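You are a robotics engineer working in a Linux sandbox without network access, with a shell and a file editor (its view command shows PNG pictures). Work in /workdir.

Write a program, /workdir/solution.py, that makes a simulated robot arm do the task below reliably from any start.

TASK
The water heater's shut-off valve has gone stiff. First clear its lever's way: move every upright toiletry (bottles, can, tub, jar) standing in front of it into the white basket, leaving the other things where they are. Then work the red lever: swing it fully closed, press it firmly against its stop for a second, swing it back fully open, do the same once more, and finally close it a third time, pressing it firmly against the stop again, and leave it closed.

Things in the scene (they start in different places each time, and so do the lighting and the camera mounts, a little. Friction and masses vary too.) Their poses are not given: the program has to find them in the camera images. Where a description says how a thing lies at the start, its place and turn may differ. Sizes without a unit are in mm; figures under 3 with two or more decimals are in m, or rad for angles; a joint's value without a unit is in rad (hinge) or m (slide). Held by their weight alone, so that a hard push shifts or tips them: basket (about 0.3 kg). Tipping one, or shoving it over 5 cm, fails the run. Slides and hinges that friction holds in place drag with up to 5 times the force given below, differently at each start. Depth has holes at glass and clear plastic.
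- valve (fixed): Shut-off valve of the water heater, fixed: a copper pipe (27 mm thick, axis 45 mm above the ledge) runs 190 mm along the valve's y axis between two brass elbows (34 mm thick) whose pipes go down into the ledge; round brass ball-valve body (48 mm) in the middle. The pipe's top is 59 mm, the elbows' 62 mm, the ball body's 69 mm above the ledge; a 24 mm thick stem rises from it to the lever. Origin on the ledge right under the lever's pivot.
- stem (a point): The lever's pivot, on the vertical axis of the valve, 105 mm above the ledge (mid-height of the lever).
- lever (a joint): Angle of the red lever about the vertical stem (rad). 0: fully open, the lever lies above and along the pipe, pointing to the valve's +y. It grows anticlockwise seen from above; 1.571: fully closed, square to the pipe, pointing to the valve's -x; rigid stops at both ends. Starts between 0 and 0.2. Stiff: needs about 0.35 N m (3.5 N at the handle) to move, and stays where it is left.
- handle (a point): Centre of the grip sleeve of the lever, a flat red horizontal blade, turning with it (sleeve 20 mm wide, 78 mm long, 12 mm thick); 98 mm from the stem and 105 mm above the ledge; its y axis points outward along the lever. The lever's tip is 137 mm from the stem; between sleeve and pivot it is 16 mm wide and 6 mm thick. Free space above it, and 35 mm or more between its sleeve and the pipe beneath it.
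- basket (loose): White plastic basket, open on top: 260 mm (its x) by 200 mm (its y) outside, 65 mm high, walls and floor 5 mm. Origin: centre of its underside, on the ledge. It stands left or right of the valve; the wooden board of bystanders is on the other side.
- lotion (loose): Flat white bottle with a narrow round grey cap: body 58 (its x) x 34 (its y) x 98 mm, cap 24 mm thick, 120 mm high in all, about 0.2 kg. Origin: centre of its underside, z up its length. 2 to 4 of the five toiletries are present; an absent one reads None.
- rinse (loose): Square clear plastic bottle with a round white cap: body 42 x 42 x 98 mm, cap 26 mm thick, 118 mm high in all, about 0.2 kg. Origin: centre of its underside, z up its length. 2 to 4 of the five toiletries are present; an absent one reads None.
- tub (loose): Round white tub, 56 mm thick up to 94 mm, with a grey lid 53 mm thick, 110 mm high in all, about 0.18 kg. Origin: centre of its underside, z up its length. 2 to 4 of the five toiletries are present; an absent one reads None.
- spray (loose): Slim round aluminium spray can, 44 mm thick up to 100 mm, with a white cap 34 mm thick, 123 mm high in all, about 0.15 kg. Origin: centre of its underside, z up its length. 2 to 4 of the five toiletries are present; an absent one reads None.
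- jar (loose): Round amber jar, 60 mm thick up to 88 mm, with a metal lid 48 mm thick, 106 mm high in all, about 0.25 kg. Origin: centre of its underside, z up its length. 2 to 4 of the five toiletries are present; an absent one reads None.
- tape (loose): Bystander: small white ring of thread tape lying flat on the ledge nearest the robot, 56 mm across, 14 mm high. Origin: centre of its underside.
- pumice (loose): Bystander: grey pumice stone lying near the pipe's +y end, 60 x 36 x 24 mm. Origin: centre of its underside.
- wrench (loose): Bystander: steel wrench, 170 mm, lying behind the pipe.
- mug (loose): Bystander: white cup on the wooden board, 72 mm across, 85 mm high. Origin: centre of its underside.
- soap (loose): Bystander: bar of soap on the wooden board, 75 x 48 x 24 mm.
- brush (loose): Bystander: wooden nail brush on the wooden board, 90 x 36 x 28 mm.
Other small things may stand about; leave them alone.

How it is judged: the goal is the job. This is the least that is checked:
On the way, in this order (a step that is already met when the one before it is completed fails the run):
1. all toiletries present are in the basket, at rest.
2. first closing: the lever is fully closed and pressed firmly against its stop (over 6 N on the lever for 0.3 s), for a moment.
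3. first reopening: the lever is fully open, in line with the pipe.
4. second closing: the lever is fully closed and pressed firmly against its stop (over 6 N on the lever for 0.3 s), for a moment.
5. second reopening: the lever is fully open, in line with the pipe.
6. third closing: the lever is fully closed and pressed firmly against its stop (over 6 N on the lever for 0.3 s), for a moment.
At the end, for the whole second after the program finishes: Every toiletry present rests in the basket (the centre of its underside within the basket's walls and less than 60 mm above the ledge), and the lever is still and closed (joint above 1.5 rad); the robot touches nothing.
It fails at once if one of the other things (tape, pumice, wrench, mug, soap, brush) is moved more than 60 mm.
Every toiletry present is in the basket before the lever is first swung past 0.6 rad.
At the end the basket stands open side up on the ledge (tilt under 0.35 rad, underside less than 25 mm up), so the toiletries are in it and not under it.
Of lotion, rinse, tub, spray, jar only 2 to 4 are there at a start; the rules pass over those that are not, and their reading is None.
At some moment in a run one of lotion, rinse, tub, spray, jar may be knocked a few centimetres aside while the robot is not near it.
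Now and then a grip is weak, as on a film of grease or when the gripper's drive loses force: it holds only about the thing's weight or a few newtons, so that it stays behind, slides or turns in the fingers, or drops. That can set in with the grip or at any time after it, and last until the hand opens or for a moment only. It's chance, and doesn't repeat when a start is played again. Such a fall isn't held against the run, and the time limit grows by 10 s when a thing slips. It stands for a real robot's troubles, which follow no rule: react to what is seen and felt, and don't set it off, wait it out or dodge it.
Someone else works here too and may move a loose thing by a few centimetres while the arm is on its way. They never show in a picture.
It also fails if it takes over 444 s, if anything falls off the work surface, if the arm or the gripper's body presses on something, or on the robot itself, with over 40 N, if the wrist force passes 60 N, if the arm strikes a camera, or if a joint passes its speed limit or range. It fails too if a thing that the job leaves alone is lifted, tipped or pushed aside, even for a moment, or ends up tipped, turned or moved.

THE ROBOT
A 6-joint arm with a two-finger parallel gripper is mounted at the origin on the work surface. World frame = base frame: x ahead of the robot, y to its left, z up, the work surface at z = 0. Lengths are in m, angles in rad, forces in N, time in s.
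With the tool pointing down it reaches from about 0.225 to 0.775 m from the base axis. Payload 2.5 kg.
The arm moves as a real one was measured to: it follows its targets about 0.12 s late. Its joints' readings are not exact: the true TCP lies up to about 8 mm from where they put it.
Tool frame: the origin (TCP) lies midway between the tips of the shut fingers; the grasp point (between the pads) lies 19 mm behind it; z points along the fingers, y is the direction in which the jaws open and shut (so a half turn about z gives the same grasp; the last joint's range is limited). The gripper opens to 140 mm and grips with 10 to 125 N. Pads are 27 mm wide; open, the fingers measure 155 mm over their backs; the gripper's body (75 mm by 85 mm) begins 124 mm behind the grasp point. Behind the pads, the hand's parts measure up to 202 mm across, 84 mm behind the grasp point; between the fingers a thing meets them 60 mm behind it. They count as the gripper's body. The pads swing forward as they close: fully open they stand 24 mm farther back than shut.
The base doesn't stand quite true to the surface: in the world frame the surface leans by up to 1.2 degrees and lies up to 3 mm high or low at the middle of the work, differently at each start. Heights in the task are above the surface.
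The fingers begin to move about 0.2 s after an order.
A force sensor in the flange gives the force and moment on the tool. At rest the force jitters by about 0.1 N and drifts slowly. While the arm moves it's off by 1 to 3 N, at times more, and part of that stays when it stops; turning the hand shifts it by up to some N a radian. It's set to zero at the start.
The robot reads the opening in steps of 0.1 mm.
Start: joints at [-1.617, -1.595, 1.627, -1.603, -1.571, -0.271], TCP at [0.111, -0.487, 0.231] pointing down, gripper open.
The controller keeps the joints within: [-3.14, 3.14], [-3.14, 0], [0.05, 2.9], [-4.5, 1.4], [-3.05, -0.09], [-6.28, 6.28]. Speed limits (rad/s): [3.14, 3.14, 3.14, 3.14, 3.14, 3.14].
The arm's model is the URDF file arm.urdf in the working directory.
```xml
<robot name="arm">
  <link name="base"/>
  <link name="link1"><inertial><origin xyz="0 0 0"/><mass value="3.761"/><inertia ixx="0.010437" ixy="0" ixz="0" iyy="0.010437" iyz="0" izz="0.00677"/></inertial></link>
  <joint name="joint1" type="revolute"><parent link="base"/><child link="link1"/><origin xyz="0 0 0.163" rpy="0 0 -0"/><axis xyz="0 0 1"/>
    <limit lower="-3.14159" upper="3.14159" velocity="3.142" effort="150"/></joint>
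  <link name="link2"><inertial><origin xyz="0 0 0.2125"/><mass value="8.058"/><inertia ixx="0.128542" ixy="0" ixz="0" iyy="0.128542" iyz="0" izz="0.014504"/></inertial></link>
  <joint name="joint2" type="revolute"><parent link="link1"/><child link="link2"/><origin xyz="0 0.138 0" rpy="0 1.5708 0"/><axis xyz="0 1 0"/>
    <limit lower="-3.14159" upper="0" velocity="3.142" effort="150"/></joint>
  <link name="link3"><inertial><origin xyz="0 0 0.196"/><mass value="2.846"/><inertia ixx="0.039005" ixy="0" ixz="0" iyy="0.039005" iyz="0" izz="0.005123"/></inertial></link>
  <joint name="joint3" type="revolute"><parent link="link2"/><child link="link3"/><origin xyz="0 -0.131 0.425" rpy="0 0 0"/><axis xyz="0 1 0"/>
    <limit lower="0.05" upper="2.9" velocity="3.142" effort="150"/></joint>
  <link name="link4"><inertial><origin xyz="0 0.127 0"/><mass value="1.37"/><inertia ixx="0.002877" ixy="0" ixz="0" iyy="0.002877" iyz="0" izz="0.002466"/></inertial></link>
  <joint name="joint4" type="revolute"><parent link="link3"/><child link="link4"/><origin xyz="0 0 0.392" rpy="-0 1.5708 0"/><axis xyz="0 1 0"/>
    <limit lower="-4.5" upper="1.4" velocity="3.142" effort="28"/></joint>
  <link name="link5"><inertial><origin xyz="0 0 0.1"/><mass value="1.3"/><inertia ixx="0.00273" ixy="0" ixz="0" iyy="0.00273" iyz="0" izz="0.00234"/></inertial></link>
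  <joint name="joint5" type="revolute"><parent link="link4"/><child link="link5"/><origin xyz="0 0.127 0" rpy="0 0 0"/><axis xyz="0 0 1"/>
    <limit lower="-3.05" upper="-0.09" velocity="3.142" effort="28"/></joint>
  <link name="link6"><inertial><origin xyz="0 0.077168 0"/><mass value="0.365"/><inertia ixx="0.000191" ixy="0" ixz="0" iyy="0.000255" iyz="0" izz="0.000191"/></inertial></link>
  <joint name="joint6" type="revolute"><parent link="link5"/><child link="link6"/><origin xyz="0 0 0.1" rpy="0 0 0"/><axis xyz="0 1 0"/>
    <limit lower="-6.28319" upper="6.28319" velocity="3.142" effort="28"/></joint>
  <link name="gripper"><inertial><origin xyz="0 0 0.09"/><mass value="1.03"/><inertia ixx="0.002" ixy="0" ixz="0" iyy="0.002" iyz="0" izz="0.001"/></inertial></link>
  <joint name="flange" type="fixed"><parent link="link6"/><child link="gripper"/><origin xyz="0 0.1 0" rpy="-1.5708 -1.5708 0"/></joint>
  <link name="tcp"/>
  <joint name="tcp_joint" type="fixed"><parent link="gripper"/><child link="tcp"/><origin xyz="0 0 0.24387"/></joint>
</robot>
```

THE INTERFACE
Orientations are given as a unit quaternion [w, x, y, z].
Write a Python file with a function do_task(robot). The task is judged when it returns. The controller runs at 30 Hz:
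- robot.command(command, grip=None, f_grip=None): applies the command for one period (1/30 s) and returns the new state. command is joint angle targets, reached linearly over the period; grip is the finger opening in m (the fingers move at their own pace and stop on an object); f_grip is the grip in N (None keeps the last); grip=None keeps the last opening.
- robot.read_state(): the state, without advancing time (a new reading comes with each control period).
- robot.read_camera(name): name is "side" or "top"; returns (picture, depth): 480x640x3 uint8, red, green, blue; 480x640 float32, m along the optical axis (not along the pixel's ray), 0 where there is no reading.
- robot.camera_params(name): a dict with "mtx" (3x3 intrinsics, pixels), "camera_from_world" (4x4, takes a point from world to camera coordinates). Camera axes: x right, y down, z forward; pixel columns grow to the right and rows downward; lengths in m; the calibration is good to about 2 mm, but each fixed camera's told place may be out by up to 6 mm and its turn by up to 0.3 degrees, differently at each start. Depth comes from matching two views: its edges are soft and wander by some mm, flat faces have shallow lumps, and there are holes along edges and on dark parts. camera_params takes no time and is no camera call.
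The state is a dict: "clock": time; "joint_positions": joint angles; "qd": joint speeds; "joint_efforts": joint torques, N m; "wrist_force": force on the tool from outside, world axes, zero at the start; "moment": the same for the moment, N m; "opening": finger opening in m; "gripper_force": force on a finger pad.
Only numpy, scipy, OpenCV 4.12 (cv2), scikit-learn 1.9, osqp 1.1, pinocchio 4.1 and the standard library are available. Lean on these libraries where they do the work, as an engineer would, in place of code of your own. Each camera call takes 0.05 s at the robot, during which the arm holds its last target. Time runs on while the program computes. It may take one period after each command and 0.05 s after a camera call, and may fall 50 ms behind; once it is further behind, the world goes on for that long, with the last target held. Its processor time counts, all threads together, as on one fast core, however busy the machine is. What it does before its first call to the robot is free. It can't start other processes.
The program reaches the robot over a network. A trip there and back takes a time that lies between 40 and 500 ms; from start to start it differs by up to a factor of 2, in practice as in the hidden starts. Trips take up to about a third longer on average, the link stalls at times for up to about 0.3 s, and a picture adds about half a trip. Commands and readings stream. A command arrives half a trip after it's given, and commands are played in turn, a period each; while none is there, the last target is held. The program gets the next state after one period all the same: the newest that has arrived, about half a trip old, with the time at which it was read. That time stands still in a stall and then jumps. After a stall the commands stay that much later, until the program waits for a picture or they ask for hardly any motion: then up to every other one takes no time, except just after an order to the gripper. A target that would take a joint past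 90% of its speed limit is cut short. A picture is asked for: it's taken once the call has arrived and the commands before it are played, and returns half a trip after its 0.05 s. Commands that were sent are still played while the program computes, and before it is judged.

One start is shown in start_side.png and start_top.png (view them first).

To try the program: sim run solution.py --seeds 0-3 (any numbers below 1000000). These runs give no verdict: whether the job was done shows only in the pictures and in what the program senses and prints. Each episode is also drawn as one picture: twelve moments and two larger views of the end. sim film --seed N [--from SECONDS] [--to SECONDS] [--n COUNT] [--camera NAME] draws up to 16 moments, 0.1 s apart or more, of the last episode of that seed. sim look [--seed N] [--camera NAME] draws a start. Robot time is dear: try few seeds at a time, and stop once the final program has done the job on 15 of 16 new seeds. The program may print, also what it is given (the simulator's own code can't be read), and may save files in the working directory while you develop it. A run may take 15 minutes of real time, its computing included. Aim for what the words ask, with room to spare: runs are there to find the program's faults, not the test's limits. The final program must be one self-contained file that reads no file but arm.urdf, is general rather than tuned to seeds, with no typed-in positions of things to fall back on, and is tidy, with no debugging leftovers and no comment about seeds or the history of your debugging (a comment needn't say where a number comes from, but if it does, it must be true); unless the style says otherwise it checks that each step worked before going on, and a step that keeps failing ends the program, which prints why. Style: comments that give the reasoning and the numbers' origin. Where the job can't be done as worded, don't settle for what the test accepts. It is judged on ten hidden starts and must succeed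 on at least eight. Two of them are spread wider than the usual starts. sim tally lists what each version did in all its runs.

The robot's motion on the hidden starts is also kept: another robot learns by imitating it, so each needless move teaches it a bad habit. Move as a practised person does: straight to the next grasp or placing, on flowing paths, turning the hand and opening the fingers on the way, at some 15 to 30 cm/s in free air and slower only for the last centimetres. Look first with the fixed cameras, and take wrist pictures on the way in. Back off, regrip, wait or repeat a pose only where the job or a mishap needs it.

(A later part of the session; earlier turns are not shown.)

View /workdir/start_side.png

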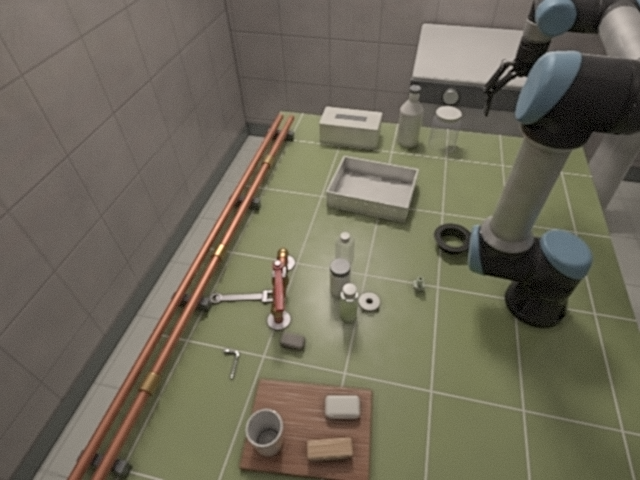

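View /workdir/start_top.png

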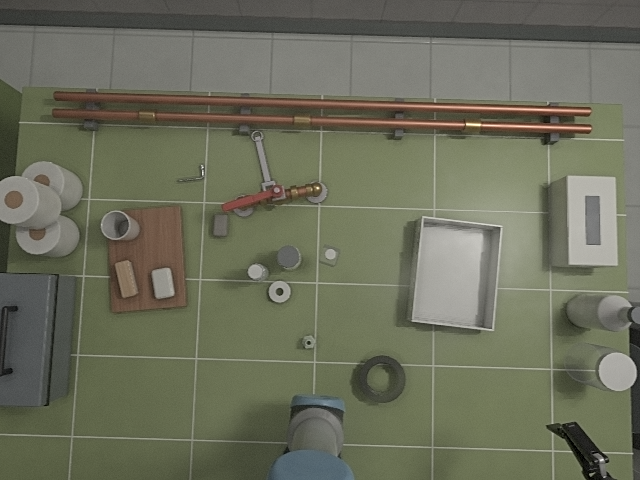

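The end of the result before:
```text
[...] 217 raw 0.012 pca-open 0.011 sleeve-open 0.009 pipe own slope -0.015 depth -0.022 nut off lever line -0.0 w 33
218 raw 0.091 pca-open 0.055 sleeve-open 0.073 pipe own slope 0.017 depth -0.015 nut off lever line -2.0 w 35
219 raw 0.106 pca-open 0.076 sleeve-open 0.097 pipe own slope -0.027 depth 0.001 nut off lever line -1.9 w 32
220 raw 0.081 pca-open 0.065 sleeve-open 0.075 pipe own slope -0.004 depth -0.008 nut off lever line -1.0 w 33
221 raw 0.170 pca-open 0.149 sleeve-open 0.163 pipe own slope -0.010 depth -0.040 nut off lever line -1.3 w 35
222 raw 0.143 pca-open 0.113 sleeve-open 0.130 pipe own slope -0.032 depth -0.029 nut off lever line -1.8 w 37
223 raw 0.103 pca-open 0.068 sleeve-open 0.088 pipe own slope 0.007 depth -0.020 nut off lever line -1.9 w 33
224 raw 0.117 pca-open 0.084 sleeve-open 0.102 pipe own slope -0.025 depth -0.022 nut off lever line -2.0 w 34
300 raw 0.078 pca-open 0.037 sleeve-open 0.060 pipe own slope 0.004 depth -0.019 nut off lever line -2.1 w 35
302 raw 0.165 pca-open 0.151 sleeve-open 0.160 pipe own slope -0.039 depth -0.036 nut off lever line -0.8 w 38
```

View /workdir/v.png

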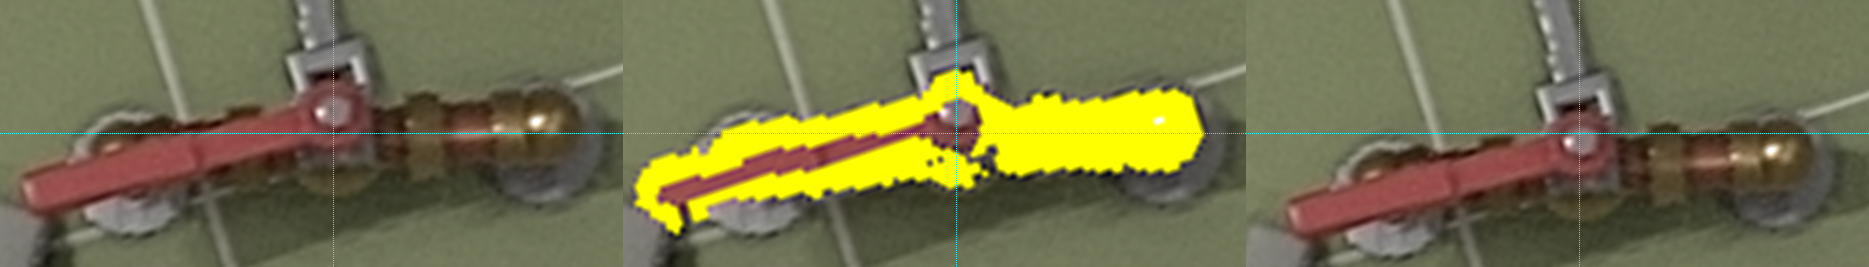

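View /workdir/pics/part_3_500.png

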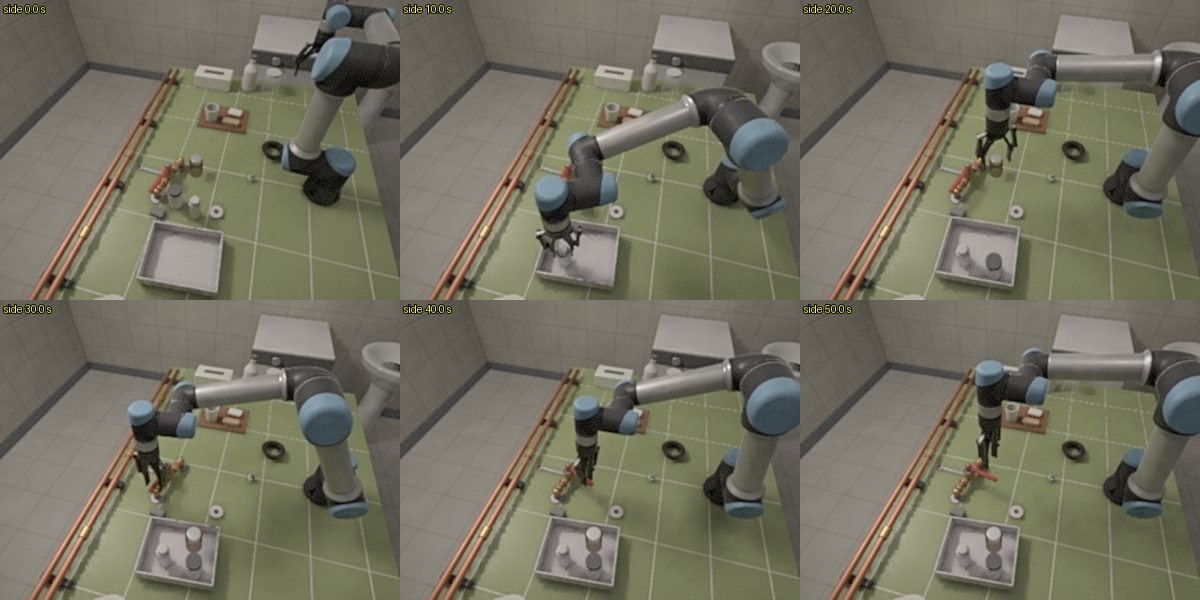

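```bash
cd /workdir && grep -n "^def \|^class " solution.py && sed -n '/^def find_nut/,/^def find_basket/p' solution.py | head -170; cat t10.py; cat t11.py
```

```bash
cd /workdir && sim tally | tail -30
```

```text
33:class GiveUp(Exception):
39:def wrap(angle, period=2 * np.pi):
43:def heading(angle):
47:def bearing(vector):
51:def rot_z(angle):
56:def grid(xs, ys, zs=(0.0,)):
60:def thin_out(points, cell):
67:def near(points, centre, radius):
71:def combine(rotations, places):
76:def best_pose(score, rotations, places, shift, turn, rounds=6):
98:def prism_surface(size, is_round, z_low, z_high):
119:class Shape:
154:class Thing:
184:class Basket:
205:class Valve:
211:class LedgeMap:
234:def dilate(mask, size):
238:def levelling(plane):
245:class Camera:
274:class View:
333:def fit(shape, views, rotations, centres, tumbled=False):
351:def match(thing, views):
358:def red_pixels(view):
366:def find_nut(top, guess):
386:def find_valve(top):
417:def lever_angle(view, valve):
425:def basket_score(view):
440:def fit_basket(score, rotations, centres):
445:def find_basket(top):
455:def find_toiletries(top, side, valve):
482:def wrist_offset(view, tcp):
494:class Scene:
640:def round_corners(points, radius):
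653:def timed(path, speed, gentle):
670:class Arm:
771:def at_height(pose, z):
785:class Slipped(Exception):
790:class Grasp:
803:def hand_gaps(poses, opening, points):
819:def crowding(gaps, ample=AMPLE_GAP):
828:def pad_retreat(opening):
833:def grasp_choices(thing):
849:def plan_grasp(scene, thing, jaw_now):
873:def plan_placing(scene, grasp, opening, stay_near=None):
920:def carrying_height(scene, grasp, goal):
931:def basket_height(scene, grasp):
937:def look_from_hover(arm, scene):
945:def look_for_lost(arm, scene):
961:def let_go(arm, opening):
967:def pick(arm, scene, grasp):
1007:def place(arm, scene, grasp):
1057:def clear_toiletries(arm, scene):
1087:class Lever:
1210:def do_job(robot):
1243:def do_task(robot):
def find_nut(top, guess):
    """The pivot, on the ledge: the place near the guess that has grey within a ring of red.

    The nut measures about 14 mm across in the pictures, and the hub around it 30 mm.
    """
    red, green, _ = cv2.split(top.picture.astype(np.float32))
    redness = np.maximum((red - green) / (red + green + 1), 0)
    steps = np.arange(-0.012, 0.0121, 0.0005)
    places = guess * [1, 1, 0] + grid(steps, steps)
    circle = np.array([heading(angle) for angle in np.arange(16) * np.pi / 8])

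    def mean_redness(radii):
        ring = np.vstack([radius * circle for radius in radii]) + (LEVER_HEIGHT + 0.010) * UP
        image = ((places[:, None] + ring - top.eye) @ top.projection.T).astype(np.float32)
        pixels = image[..., :2] / image[..., 2:]
        return cv2.remap(redness, pixels, None, cv2.INTER_LINEAR).mean(1)

    return places[np.argmax(mean_redness([0.011]) - mean_redness([0.002, 0.004]))]


def find_valve(top):
    """The lever leads to the pivot, and the half of the pipe that it leaves bare gives 'open'."""
    red = red_pixels(top)
    count, labels, stats, _ = cv2.connectedComponentsWithStats(dilate(red, 9).astype(np.uint8))
    if count < 2:
        raise GiveUp("the red lever is not to be seen")
    lever = top.on_plane(red & (labels == 1 + np.argmax(stats[1:, cv2.CC_STAT_AREA])),
                         LEVER_HEIGHT + SLEEVE_THICKNESS / 4)
    middle = lever.mean(0)
    axis = np.linalg.svd(lever - middle, full_matrices=False)[2][0]
    colour = top.picture.astype(np.float32)
    warm = (colour[..., 0] > 1.08 * colour[..., 1]) & (colour[..., 0] > 1.3 * colour[..., 2])
    metal = top.on_plane(warm & dilate(top.between(PIPE_AXIS, 0.075), 5), PIPE_AXIS)
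    options = []
    for outward in (axis, -axis):
        tip = np.percentile((lever - middle) @ outward, 99.5) + 0.005  # its blurred end isn't red
        pivot = find_nut(top, middle + outward * (tip - LEVER_LENGTH))
        local = (metal - pivot) @ rot_z(bearing(outward))
        # From the ball body to the elbow, and as far aside as a lever at 0.2 rad puts it.
        pipe = local[(local[:, 0] < -0.03) & (local[:, 0] > -0.095) & (abs(local[:, 1]) < 0.04)]
        options.append((pivot, outward, pipe))
    pivot, outward, pipe = max(options, key=lambda option: len(option[2]))
    if len(pipe) < 50:
        raise GiveUp("no pipe is to be seen beside the red lever")
    angle = wrap(bearing(middle - pivot) - bearing(outward) - bearing(-pipe.mean(0)))
    if not -0.1 < angle < 0.3:
        raise GiveUp(f"the lever seems {angle:.2f} rad from the pipe, so the valve is misjudged")
    angle = np.clip(angle, 0, 0.2)  # its range at the start; the pipe's bearing is the less sure
    return Valve(pivot, bearing(middle - pivot) - angle, angle)


def lever_angle(view, valve):
    """The lever's angle from open, or None if its sleeve is out of sight."""
    points = view.points[red_pixels(view) & view.between(0.09, 0.125)] - valve.pivot
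    radius = np.hypot(points[:, 0], points[:, 1])
    sleeve = points[(radius > 0.05) & (radius < LEVER_LENGTH + 0.01)]
    return wrap(bearing(np.median(sleeve, axis=0)) - valve.open_bearing) if len(sleeve) > 15 else None


def basket_score(view):
    """A function that scores basket poses: about the share of the rim with a wall under it."""
    walls = LedgeMap(view.points[view.between(0.03, BASKET_RIM + 0.008)])
    occupied = walls.values > 0
    # The sharp term centres the rim on the walls; the broad one leads there from afar.
    sharp = np.minimum(1.5 * cv2.GaussianBlur(occupied.astype(np.float32), (0, 0), 1.5), 1)
    distance = cv2.distanceTransform((~occupied).astype(np.uint8), cv2.DIST_L2, 3) * walls.CELL
    walls.values = (sharp + np.maximum(1 - distance / 0.035, 0)) / 2

    def score(rotations, centres):
        return walls.at(RIM_POINTS[::3] @ rotations.transpose(0, 2, 1) + centres[:, None]).mean(1)

    return score


def fit_basket(score, rotations, centres):
    rotation, centre, value = best_pose(score, rotations, centres, (0.012, 0.012, 0), (0, 0, 0.08), 10)
    return Basket(rotation, centre), value


def find_basket(top):
import pickle
exec(open('solution.py').read())
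A={}; exec(open('prev.py').read(),A)
fn=find_nut; G=[]
def find_nut(t,g): p=fn(t,g); G.append((g,p)); return p
ims=[]
for s in [*range(12),*range(200,225),300,302]:
    d=pickle.load(open(f'data/s{s}.pkl','rb'))
    class R:
        def camera_params(s,n): return d[n]
        def read_camera(s,n): return d[n,0]
    G.clear(); sc=Scene(R()); v=sc.top.look(); side=sc.side.look(); va=sc.valve; p=A['find_valve'](v)
    g=[g for g,q in G if np.allclose(q,va.pivot)][0]; la=lever_angle(side,va)
    print(s,'guess',np.round((g-va.pivot)@rot_z(va.open_bearing)*1e3,1)[:2],'prev',np.round((p.pivot-va.pivot)[:2]*1e3,1),'%.3f'%(p.open_bearing-va.open_bearing),'angle %.3f'%va.angle,la and round(la-va.angle,2),[(t.shape.name,round(float(match(t,[v,side])[0]),2)) for t in sc.things])
    a,b=np.meshgrid(np.arange(150,-130,-.6)*1e-3,np.arange(-40,40,.6)*1e-3)
    P=va.pivot+.045*UP+a[...,None]*heading(va.open_bearing)+b[...,None]*heading(va.open_bearing+np.pi/2)
    q=(P-v.eye)@v.projection.T; q=(q[...,:2]/q[...,2:]).astype('f4')
    I=cv2.remap(v.picture,q[...,0],q[...,1],cv2.INTER_CUBIC)[...,::-1].copy(); I[67,::2]=(255,255,0)
    n=v.projection@(va.pivot+.115*UP-v.eye); k=np.unravel_index(np.linalg.norm(q-n[:2]/n[2],axis=2).argmin(),q.shape[:2]); cv2.circle(I,(int(k[1]),int(k[0])),2,(0,255,0),-1); cv2.putText(I,str(s),(3,15),0,.5,(0,255,255)); ims.append(I)
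ims.append(ims[0]*0)
cv2.imwrite('v.png',np.vstack([np.hstack(ims[i:i+4]) for i in range(0,40,4)]))
import pickle
src=open('solution.py').read().replace("if not -0.1 < angle < 0.3:","RAW.append((angle,pipe,outward,metal,lever))\n    if False:"); RAW=[]
exec(src)
rows=[]
for s in [613,*range(12),*range(200,225),300,302]:
    d=pickle.load(open(f'data/s{s}.pkl','rb'))
    class R:
        def camera_params(s,n): return d[n]
        def read_camera(s,n): return d[n,0]
    c=Camera(R(),'top'); v=c.look(); c.level(v); va=find_valve(v); ang,pipe,out,metal,lever=RAW[-1]
    ob=bearing(out)+bearing(-pipe.mean(0))
    L=(metal-va.pivot)@rot_z(ob); P=L[(L[:,0]<-.032)&(L[:,0]>-.095)&(abs(L[:,1])<.035)]
    slope=np.polyfit(P[:,0],P[:,1],1)[0]
    S=(lever-va.pivot)@rot_z(bearing(out)); sl=S[S[:,0]>.065]; a2=bearing(sl.mean(0))
    # depth: ridge of bare pipe + elbows
    Q=(v.points[v.between(.04,.072)]-va.pivot)@rot_z(ob); Q=Q[(Q[:,0]<-.032)&(Q[:,0]>-.11)&(abs(Q[:,1])<.03)]
    print(s,'raw %.3f'%ang,'pca-open %.3f'%wrap(bearing(out)-ob),'sleeve-open %.3f'%wrap(bearing(out)+a2-ob),'pipe own slope %.3f'%slope,'depth %.3f'%bearing(-Q.mean(0)),'nut off lever line %.1f'%(-1e3*((lever.mean(0)-va.pivot)@heading(bearing(out)+np.pi/2))),'w %.0f'%(1e3*np.ptp(P[:,1])))
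    if s==613:
        M=v.picture.copy(); q=(metal-v.eye)@v.projection.T; q=np.rint(q[:,:2]/q[:,2:]).astype(int); M[q[:,1],q[:,0]]=(255,255,0)
        for img,z in ((v.picture,.045),(M,.045),(v.picture,.115)):
            a,b=np.meshgrid(np.arange(150,-130,-.45)*1e-3,np.arange(-60,60,.45)*1e-3)
            X=va.pivot+z*UP+a[...,None]*heading(ob)+b[...,None]*heading(ob+np.pi/2)
            q=(X-v.eye)@v.projection.T; q=(q[...,:2]/q[...,2:]).astype('f4')
            I=cv2.remap(img,q[...,0],q[...,1],cv2.INTER_CUBIC)[...,::-1].copy(); I[133,::2]=(255,255,0); I[::2,333]=(255,255,0); rows.append(I)
cv2.imwrite('v.png',np.hstack(rows))
```

```text
versions 1-8: 27 runs
version 9, drop.py: 2 runs, on seeds 5,10; peak wrist force 38 N, highest fall 119 mm, largest shift of a thing to be left alone 2 mm
version 10, drop.py: 2 runs, on seeds 1,4; peak wrist force 47 N, highest fall 92 mm, largest shift of a thing to be left alone 0 mm
version 11, solution.py: 8 runs, on seeds 100-107; peak wrist force 37 N, highest fall 1 mm, largest shift of a thing to be left alone 0 mm
version 12, solution.py: 8 runs, on seeds 300-307; peak wrist force 61 N, highest fall 0 mm, largest shift of a thing to be left alone 0 mm
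version 13, dev.py: 2 runs, on seeds 300,302; peak wrist force 64 N, highest fall 0 mm, largest shift of a thing to be left alone 0 mm
version 14, cap.py: 26 runs, on seeds 200-224,613; peak wrist force 0 N, highest fall 0 mm, largest shift of a thing to be left alone 0 mm
version 15, dev.py: 2 runs, on seeds 300,406; peak wrist force 35 N, highest fall 0 mm, largest shift of a thing to be left alone 0 mm
version 16, solution.py: 8 runs, on seeds 400-407; peak wrist force 50 N, highest fall 0 mm, largest shift of a thing to be left alone 0 mm
version 17, dev.py: 1 runs, on seeds 302; peak wrist force 39 N, highest fall 0 mm, largest shift of a thing to be left alone 0 mm
version 18, drop.py: 1 runs, on seeds 302; peak wrist force 53 N, highest fall 0 mm, largest shift of a thing to be left alone 0 mm
version 19, solution.py: 8 runs, on seeds 500-507; peak wrist force 35 N, highest fall 0 mm, largest shift of a thing to be left alone 7 mm
version 20, solution.py as it stands: 17 runs, on seeds 506,600-615; peak wrist force 44 N, highest fall 1 mm, largest shift of a thing to be left alone 0 mm
```

```bash
cd /workdir && cp solution.py v20.py && python t11.py; sed -n '/^class Lever/,$p' solution.py
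```

```text
613 raw 0.336 pca-open 0.254 sleeve-open 0.302 pipe own slope 0.030 depth -0.008 nut off lever line -4.6 w 35
0 raw 0.048 pca-open 0.019 sleeve-open 0.033 pipe own slope -0.035 depth -0.033 nut off lever line -1.5 w 35
1 raw -0.005 pca-open -0.023 sleeve-open -0.015 pipe own slope -0.048 depth -0.030 nut off lever line -1.0 w 38
2 raw 0.069 pca-open 0.038 sleeve-open 0.052 pipe own slope 0.009 depth -0.002 nut off lever line -1.7 w 37
3 raw 0.056 pca-open 0.015 sleeve-open 0.041 pipe own slope -0.019 depth -0.028 nut off lever line -2.2 w 36
4 raw 0.090 pca-open 0.071 sleeve-open 0.082 pipe own slope -0.056 depth -0.022 nut off lever line -1.1 w 39
5 raw 0.099 pca-open 0.088 sleeve-open 0.094 pipe own slope 0.002 depth -0.023 nut off lever line -0.6 w 35
6 raw 0.102 pca-open 0.069 sleeve-open 0.089 pipe own slope 0.037 depth 0.010 nut off lever line -1.9 w 34
7 raw 0.061 pca-open 0.021 sleeve-open 0.042 pipe own slope -0.056 depth -0.033 nut off lever line -2.1 w 37
8 raw 0.082 pca-open 0.064 sleeve-open 0.073 pipe own slope -0.031 depth -0.005 nut off lever line -1.0 w 36
9 raw 0.101 pca-open 0.093 sleeve-open 0.096 pipe own slope -0.057 depth -0.046 nut off lever line -0.5 w 34
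10 raw 0.014 pca-open 0.003 sleeve-open 0.009 pipe own slope -0.007 depth -0.002 nut off lever line -0.5 w 36
11 raw 0.171 pca-open 0.164 sleeve-open 0.172 pipe own slope -0.069 depth -0.020 nut off lever line -0.4 w 38
200 raw 0.128 pca-open 0.100 sleeve-open 0.116 pipe own slope -0.024 depth -0.022 nut off lever line -1.5 w 36
201 raw 0.110 pca-open 0.105 sleeve-open 0.109 pipe own slope -0.029 depth -0.030 nut off lever line -0.3 w 38
202 raw 0.065 pca-open 0.017 sleeve-open 0.044 pipe own slope -0.041 depth -0.016 nut off lever line -2.7 w 37
203 raw 0.040 pca-open 0.021 sleeve-open 0.031 pipe own slope -0.004 depth -0.034 nut off lever line -1.1 w 34
204 raw 0.220 pca-open 0.174 sleeve-open 0.206 pipe own slope -0.008 depth -0.026 nut off lever line -2.5 w 35
205 raw 0.017 pca-open -0.012 sleeve-open 0.002 pipe own slope -0.006 depth 0.000 nut off lever line -1.6 w 35
206 raw 0.083 pca-open 0.068 sleeve-open 0.075 pipe own slope -0.016 depth -0.031 nut off lever line -0.8 w 35
207 raw 0.198 pca-open 0.158 sleeve-open 0.186 pipe own slope -0.017 depth -0.005 nut off lever line -2.4 w 35
208 raw -0.002 pca-open -0.012 sleeve-open -0.007 pipe own slope -0.021 depth -0.018 nut off lever line -0.5 w 36
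209 raw 0.040 pca-open -0.002 sleeve-open 0.022 pipe own slope 0.000 depth -0.022 nut off lever line -2.4 w 34
210 raw 0.104 pca-open 0.050 sleeve-open 0.079 pipe own slope -0.003 depth -0.009 nut off lever line -3.0 w 38
211 raw 0.155 pca-open 0.136 sleeve-open 0.150 pipe own slope -0.022 depth -0.017 nut off lever line -1.2 w 38
212 raw 0.050 pca-open 0.022 sleeve-open 0.039 pipe own slope -0.043 depth -0.036 nut off lever line -1.6 w 34
213 raw 0.089 pca-open 0.057 sleeve-open 0.073 pipe own slope -0.040 depth -0.018 nut off lever line -1.8 w 36
214 raw 0.194 pca-open 0.193 sleeve-open 0.196 pipe own slope -0.036 depth -0.015 nut off lever line -0.1 w 34
215 raw 0.114 pca-open 0.086 sleeve-open 0.102 pipe own slope -0.003 depth 0.006 nut off lever line -1.6 w 35
216 raw 0.148 pca-open 0.101 sleeve-open 0.127 pipe own slope -0.036 depth -0.006 nut off lever line -2.7 w 38
217 raw 0.012 pca-open 0.011 sleeve-open 0.009 pipe own slope -0.015 depth -0.022 nut off lever line -0.0 w 33
218 raw 0.091 pca-open 0.055 sleeve-open 0.073 pipe own slope 0.017 depth -0.015 nut off lever line -2.0 w 35
219 raw 0.106 pca-open 0.076 sleeve-open 0.097 pipe own slope -0.027 depth 0.001 nut off lever line -1.9 w 32
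220 raw 0.081 pca-open 0.065 sleeve-open 0.075 pipe own slope -0.004 depth -0.008 nut off lever line -1.0 w 33
221 raw 0.170 pca-open 0.149 sleeve-open 0.163 pipe own slope -0.010 depth -0.040 nut off lever line -1.3 w 35
222 raw 0.143 pca-open 0.113 sleeve-open 0.130 pipe own slope -0.032 depth -0.029 nut off lever line -1.8 w 37
223 raw 0.103 pca-open 0.068 sleeve-open 0.088 pipe own slope 0.007 depth -0.020 nut off lever line -1.9 w 33
224 raw 0.117 pca-open 0.084 sleeve-open 0.102 pipe own slope -0.025 depth -0.022 nut off lever line -2.0 w 34
300 raw 0.078 pca-open 0.037 sleeve-open 0.060 pipe own slope 0.004 depth -0.019 nut off lever line -2.1 w 35
302 raw 0.165 pca-open 0.151 sleeve-open 0.160 pipe own slope -0.039 depth -0.036 nut off lever line -0.8 w 38
class Lever:
    """Works the lever with a finger on either side of its sleeve.

    The fingers leave it a few mm of play, so an error in the pivot's place only makes a pad slide
    along the sleeve, where a tight grip would strain the stiff arm against the fixed valve.
    """
    RADIUS = 0.105  # keeps the 27 mm pads well inside the sleeve (59 to 137 mm)
    TIPS = LEVER_HEIGHT - 0.020  # 14 mm below the sleeve and 23 mm above the elbow
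    WIDE, NARROW = 0.055, 0.029
    PLAY = (NARROW - SLEEVE_WIDTH) / 2 / RADIUS  # the hand leads the lever by up to this angle
    CLOSED = np.pi / 2
    # N/m, measured with a pad on the stop: from target to contact, and from target to joint readings.
    STIFFNESS, SERVO_STIFFNESS = 6500.0, 10000.0
    DELAY = 0.55  # from a command to its force reading: a round trip and the arm's lag
    # On the closed and the open stop, above the lever's drag: well over the 6 N asked for, and
    # clear of the sensor's 3 N error in motion.
    FIRM, LIGHT = 15.0, 10.0

    def __init__(self, arm, scene):
        self.arm, self.scene, self.valve = arm, scene, scene.valve
        self.angle = self.valve.angle  # of the hand about the pivot, from open
        self.jaw = 0.0  # the jaws' bearing less that angle
        self.stops = {}  # by direction: the hand's angle that presses on that stop, once felt

    def pose(self, angle, z=TIPS):
        place = self.valve.pivot + self.RADIUS * heading(self.valve.open_bearing + angle)
        return np.r_[place[:2], z, self.jaw + angle]

    def hover(self):
        """Go above the handle and look: at the lever, and that its way is still clear."""
        across = self.valve.open_bearing + self.angle + np.pi / 2
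        self.jaw = self.arm.pose[3] + wrap(across - self.arm.pose[3], np.pi) - self.angle
        self.arm.fly_to(self.pose(self.angle, HOVER), self.WIDE)
        seen = lever_angle(look_from_hover(self.arm, self.scene), self.valve)
        if seen is not None and abs(seen - self.angle) > 0.08:  # beyond the picture's scatter
            self.angle = seen

    def engage(self):
        unloaded = self.arm.force()[2]
        self.stops = {}
        if not self.arm.follow([self.pose(self.angle, HOVER - 0.015), self.pose(self.angle)],
                               radius=0.015, speed=0.18, gentle=0.02,
                               stop=lambda: self.arm.force()[2] - unloaded > 10):
            return False
        self.arm.opening = self.NARROW
        return True

    def release(self, direction):
        """Ease off the stop while opening and rising."""
        self.angle -= direction * (self.PLAY + self.FIRM / self.STIFFNESS / self.RADIUS)
        self.arm.opening = self.WIDE
        self.arm.follow([self.pose(self.angle), self.pose(self.angle, ARCH)], radius=0.004)

    def read_bearing(self):
        """Where the joint readings put the hand, about the pivot."""
        joints = np.array(self.arm.state["joint_positions"])
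        return bearing(self.arm.ledge.actInv(self.arm.forward(joints).translation) - self.valve.pivot)

    def resistance(self, direction):
        """The force against the hand along its circle."""
        return -direction * self.arm.force() @ heading(self.read_bearing() + np.pi / 2)

    def stroke(self, direction):
        """Swing closed (+1) or open (-1) and press on the stop. True if the stop was felt there."""
        expected = (self.CLOSED if direction > 0 else 0) + direction * self.PLAY
        # The pictures place a stop to a few mm, so the first swing to it ends 7 mm short.
        end = self.stops.get(direction, expected - direction * 0.007 / self.RADIUS)
        forces = []

        def jammed():
            forces.append(self.resistance(direction))
            return np.linalg.norm(self.arm.force()) > 48  # the wrist's limit is 60 N

        arc = [self.pose(angle) for angle in np.linspace(self.angle, end, 60)]
        free = self.arm.follow(arc, radius=0, speed=0.24, gentle=0.015, stop=jammed)
        self.angle = self.arm.pose[3] - self.jaw
        if not free:
            return False
        # Readings lag, so the later ones are from mid-swing: the drag plus the sensor's offset.
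        drag = np.median(forces[len(forces) * 2 // 3:])
        force, seconds = (self.FIRM, 1.0) if direction > 0 else (self.LIGHT, 0.06)
        if not self.press(direction, drag, force, seconds, direction in self.stops):
            return False
        stop = wrap(self.read_bearing() - self.valve.open_bearing)
        self.stops[direction] = stop + direction * (drag + force) / self.SERVO_STIFFNESS / self.RADIUS
        return abs(stop - expected) < 0.15  # 16 mm: any further off, it was not the stop

    def press(self, direction, drag, force, seconds, touching):
        """Creep on to the stop and hold it with `force` above the drag, for so many seconds.

        The force is read late, so the travel that cannot have been felt yet is counted as if it
        had all gone into pressing (a Smith predictor). That bounds the overshoot.
        """
        arm, steps, stale, since = self.arm, [], 0, None
        for k in range(round(8 / DT)):
            felt = self.resistance(direction) - drag
            if felt < 0.6 * force:
                since = None
            elif since is None:
                since = arm.state["clock"]
            if since is not None and arm.state["clock"] - since >= seconds:
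                return True
            window = round(self.DELAY / DT) + stale
            if touching and k < window:  # at a stop already learnt, whose force is yet to be read
                step = 0.0
            else:
                # Until contact, creep as fast as a total of `force` + 19 N allows.
                aim = force if felt > 0.4 * force else force + max(19 - drag, 5)
                shortfall = (aim - felt) / self.STIFFNESS - sum(steps[-window:])
                step = np.clip(shortfall * DT / 0.15, -0.012 * DT, 0.012 * DT)
                # A stall leaves commands queued for longer than DELAY. The joint readings show it:
                # wait whenever 3.5 mm (23 N of pressing) are under way with no contact felt yet.
                lead = wrap(self.valve.open_bearing + self.angle - self.read_bearing()) * self.RADIUS
                if felt <= 0.4 * force and direction * lead > drag / self.SERVO_STIFFNESS + 0.0035:
                    step = 0.0
            steps.append(step)
            self.angle += direction * step / self.RADIUS
            clock = arm.state["clock"]
            arm.step(self.pose(self.angle))
            stale = stale + 1 if arm.state["clock"] == clock else 0
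        return False


def do_job(robot):
    scene = Scene(robot)
    arm = Arm(robot, scene.ledge)
    lever = Lever(arm, scene)
    print("found:", ", ".join(thing.shape.name for thing in scene.things))
    while scene.outside():
        clear_toiletries(arm, scene)
        lever.hover()
    strokes = [+1, -1, +1, -1, +1]  # close, open, close, open, close
    for _ in range(3):
        direction = 0
        if lever.engage():
            while strokes:
                direction = strokes[0]
                if not lever.stroke(direction):
                    break
                strokes.pop(0)
        lever.release(direction)
        side = scene.side.look()
        seen = lever_angle(side, scene.valve)
        if not strokes and (seen is None or seen > Lever.CLOSED - 0.15):
            scene.update_from_side(side)
            if scene.outside():
                raise GiveUp("the valve is closed, but not all toiletries are seen in the basket")
            print("done: toiletries in the basket, valve closed three times and left closed"
                  + ("" if seen is None else f" (seen at {seen:.2f} rad)"))
            return
        print("the lever did not reach its stop; taking hold again")
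        strokes = strokes or [+1]
        lever.hover()
    raise GiveUp("the lever cannot be brought to its stop")


def do_task(robot):
    try:
        do_job(robot)
    except GiveUp as reason:
        print("giving up:", reason)
```

```bash
cd /workdir && cmp solution.py v20.py && rm v20.py && python -m py_compile solution.py && grep -niE "seed|debug|todo|pickle|open\(" solution.py; grep -n "^import\|^from\|urdf" solution.py; sim tally | tail -1
```

```text
592:        seeds = []
604:            seeds += [view.points[solid & view.valid], view.on_plane(solid & ~view.valid, 0.04)]
605:        seeds = thin_out(np.vstack(seeds + [thing.centre]), 0.012)
608:        seeds = near(seeds, thing.centre, radius)
610:        floor = BASKET_WALL * (self.basket.depth_inside(seeds) > 0)
611:        standing = combine(shape.standing(), np.c_[seeds[:, :2], floor + shape.half])
612:        rotations, centres = combine(shape.lying(), seeds)
613:        # Lying on the ledge, or on something else if the seed, taken for its top, is higher.
9:from dataclasses import dataclass
11:import cv2
12:import numpy as np
13:import pinocchio as pin
14:from scipy.ndimage import uniform_filter1d
15:from scipy.optimize import least_squares, linear_sum_assignment
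16:from scipy.spatial.transform import Rotation
677:        self.model = pin.buildModelFromUrdf("arm.urdf")
version 20, solution.py as it stands: 17 runs, on seeds 506,600-615; peak wrist force 44 N, highest fall 1 mm, largest shift of a thing to be left alone 0 mm
```

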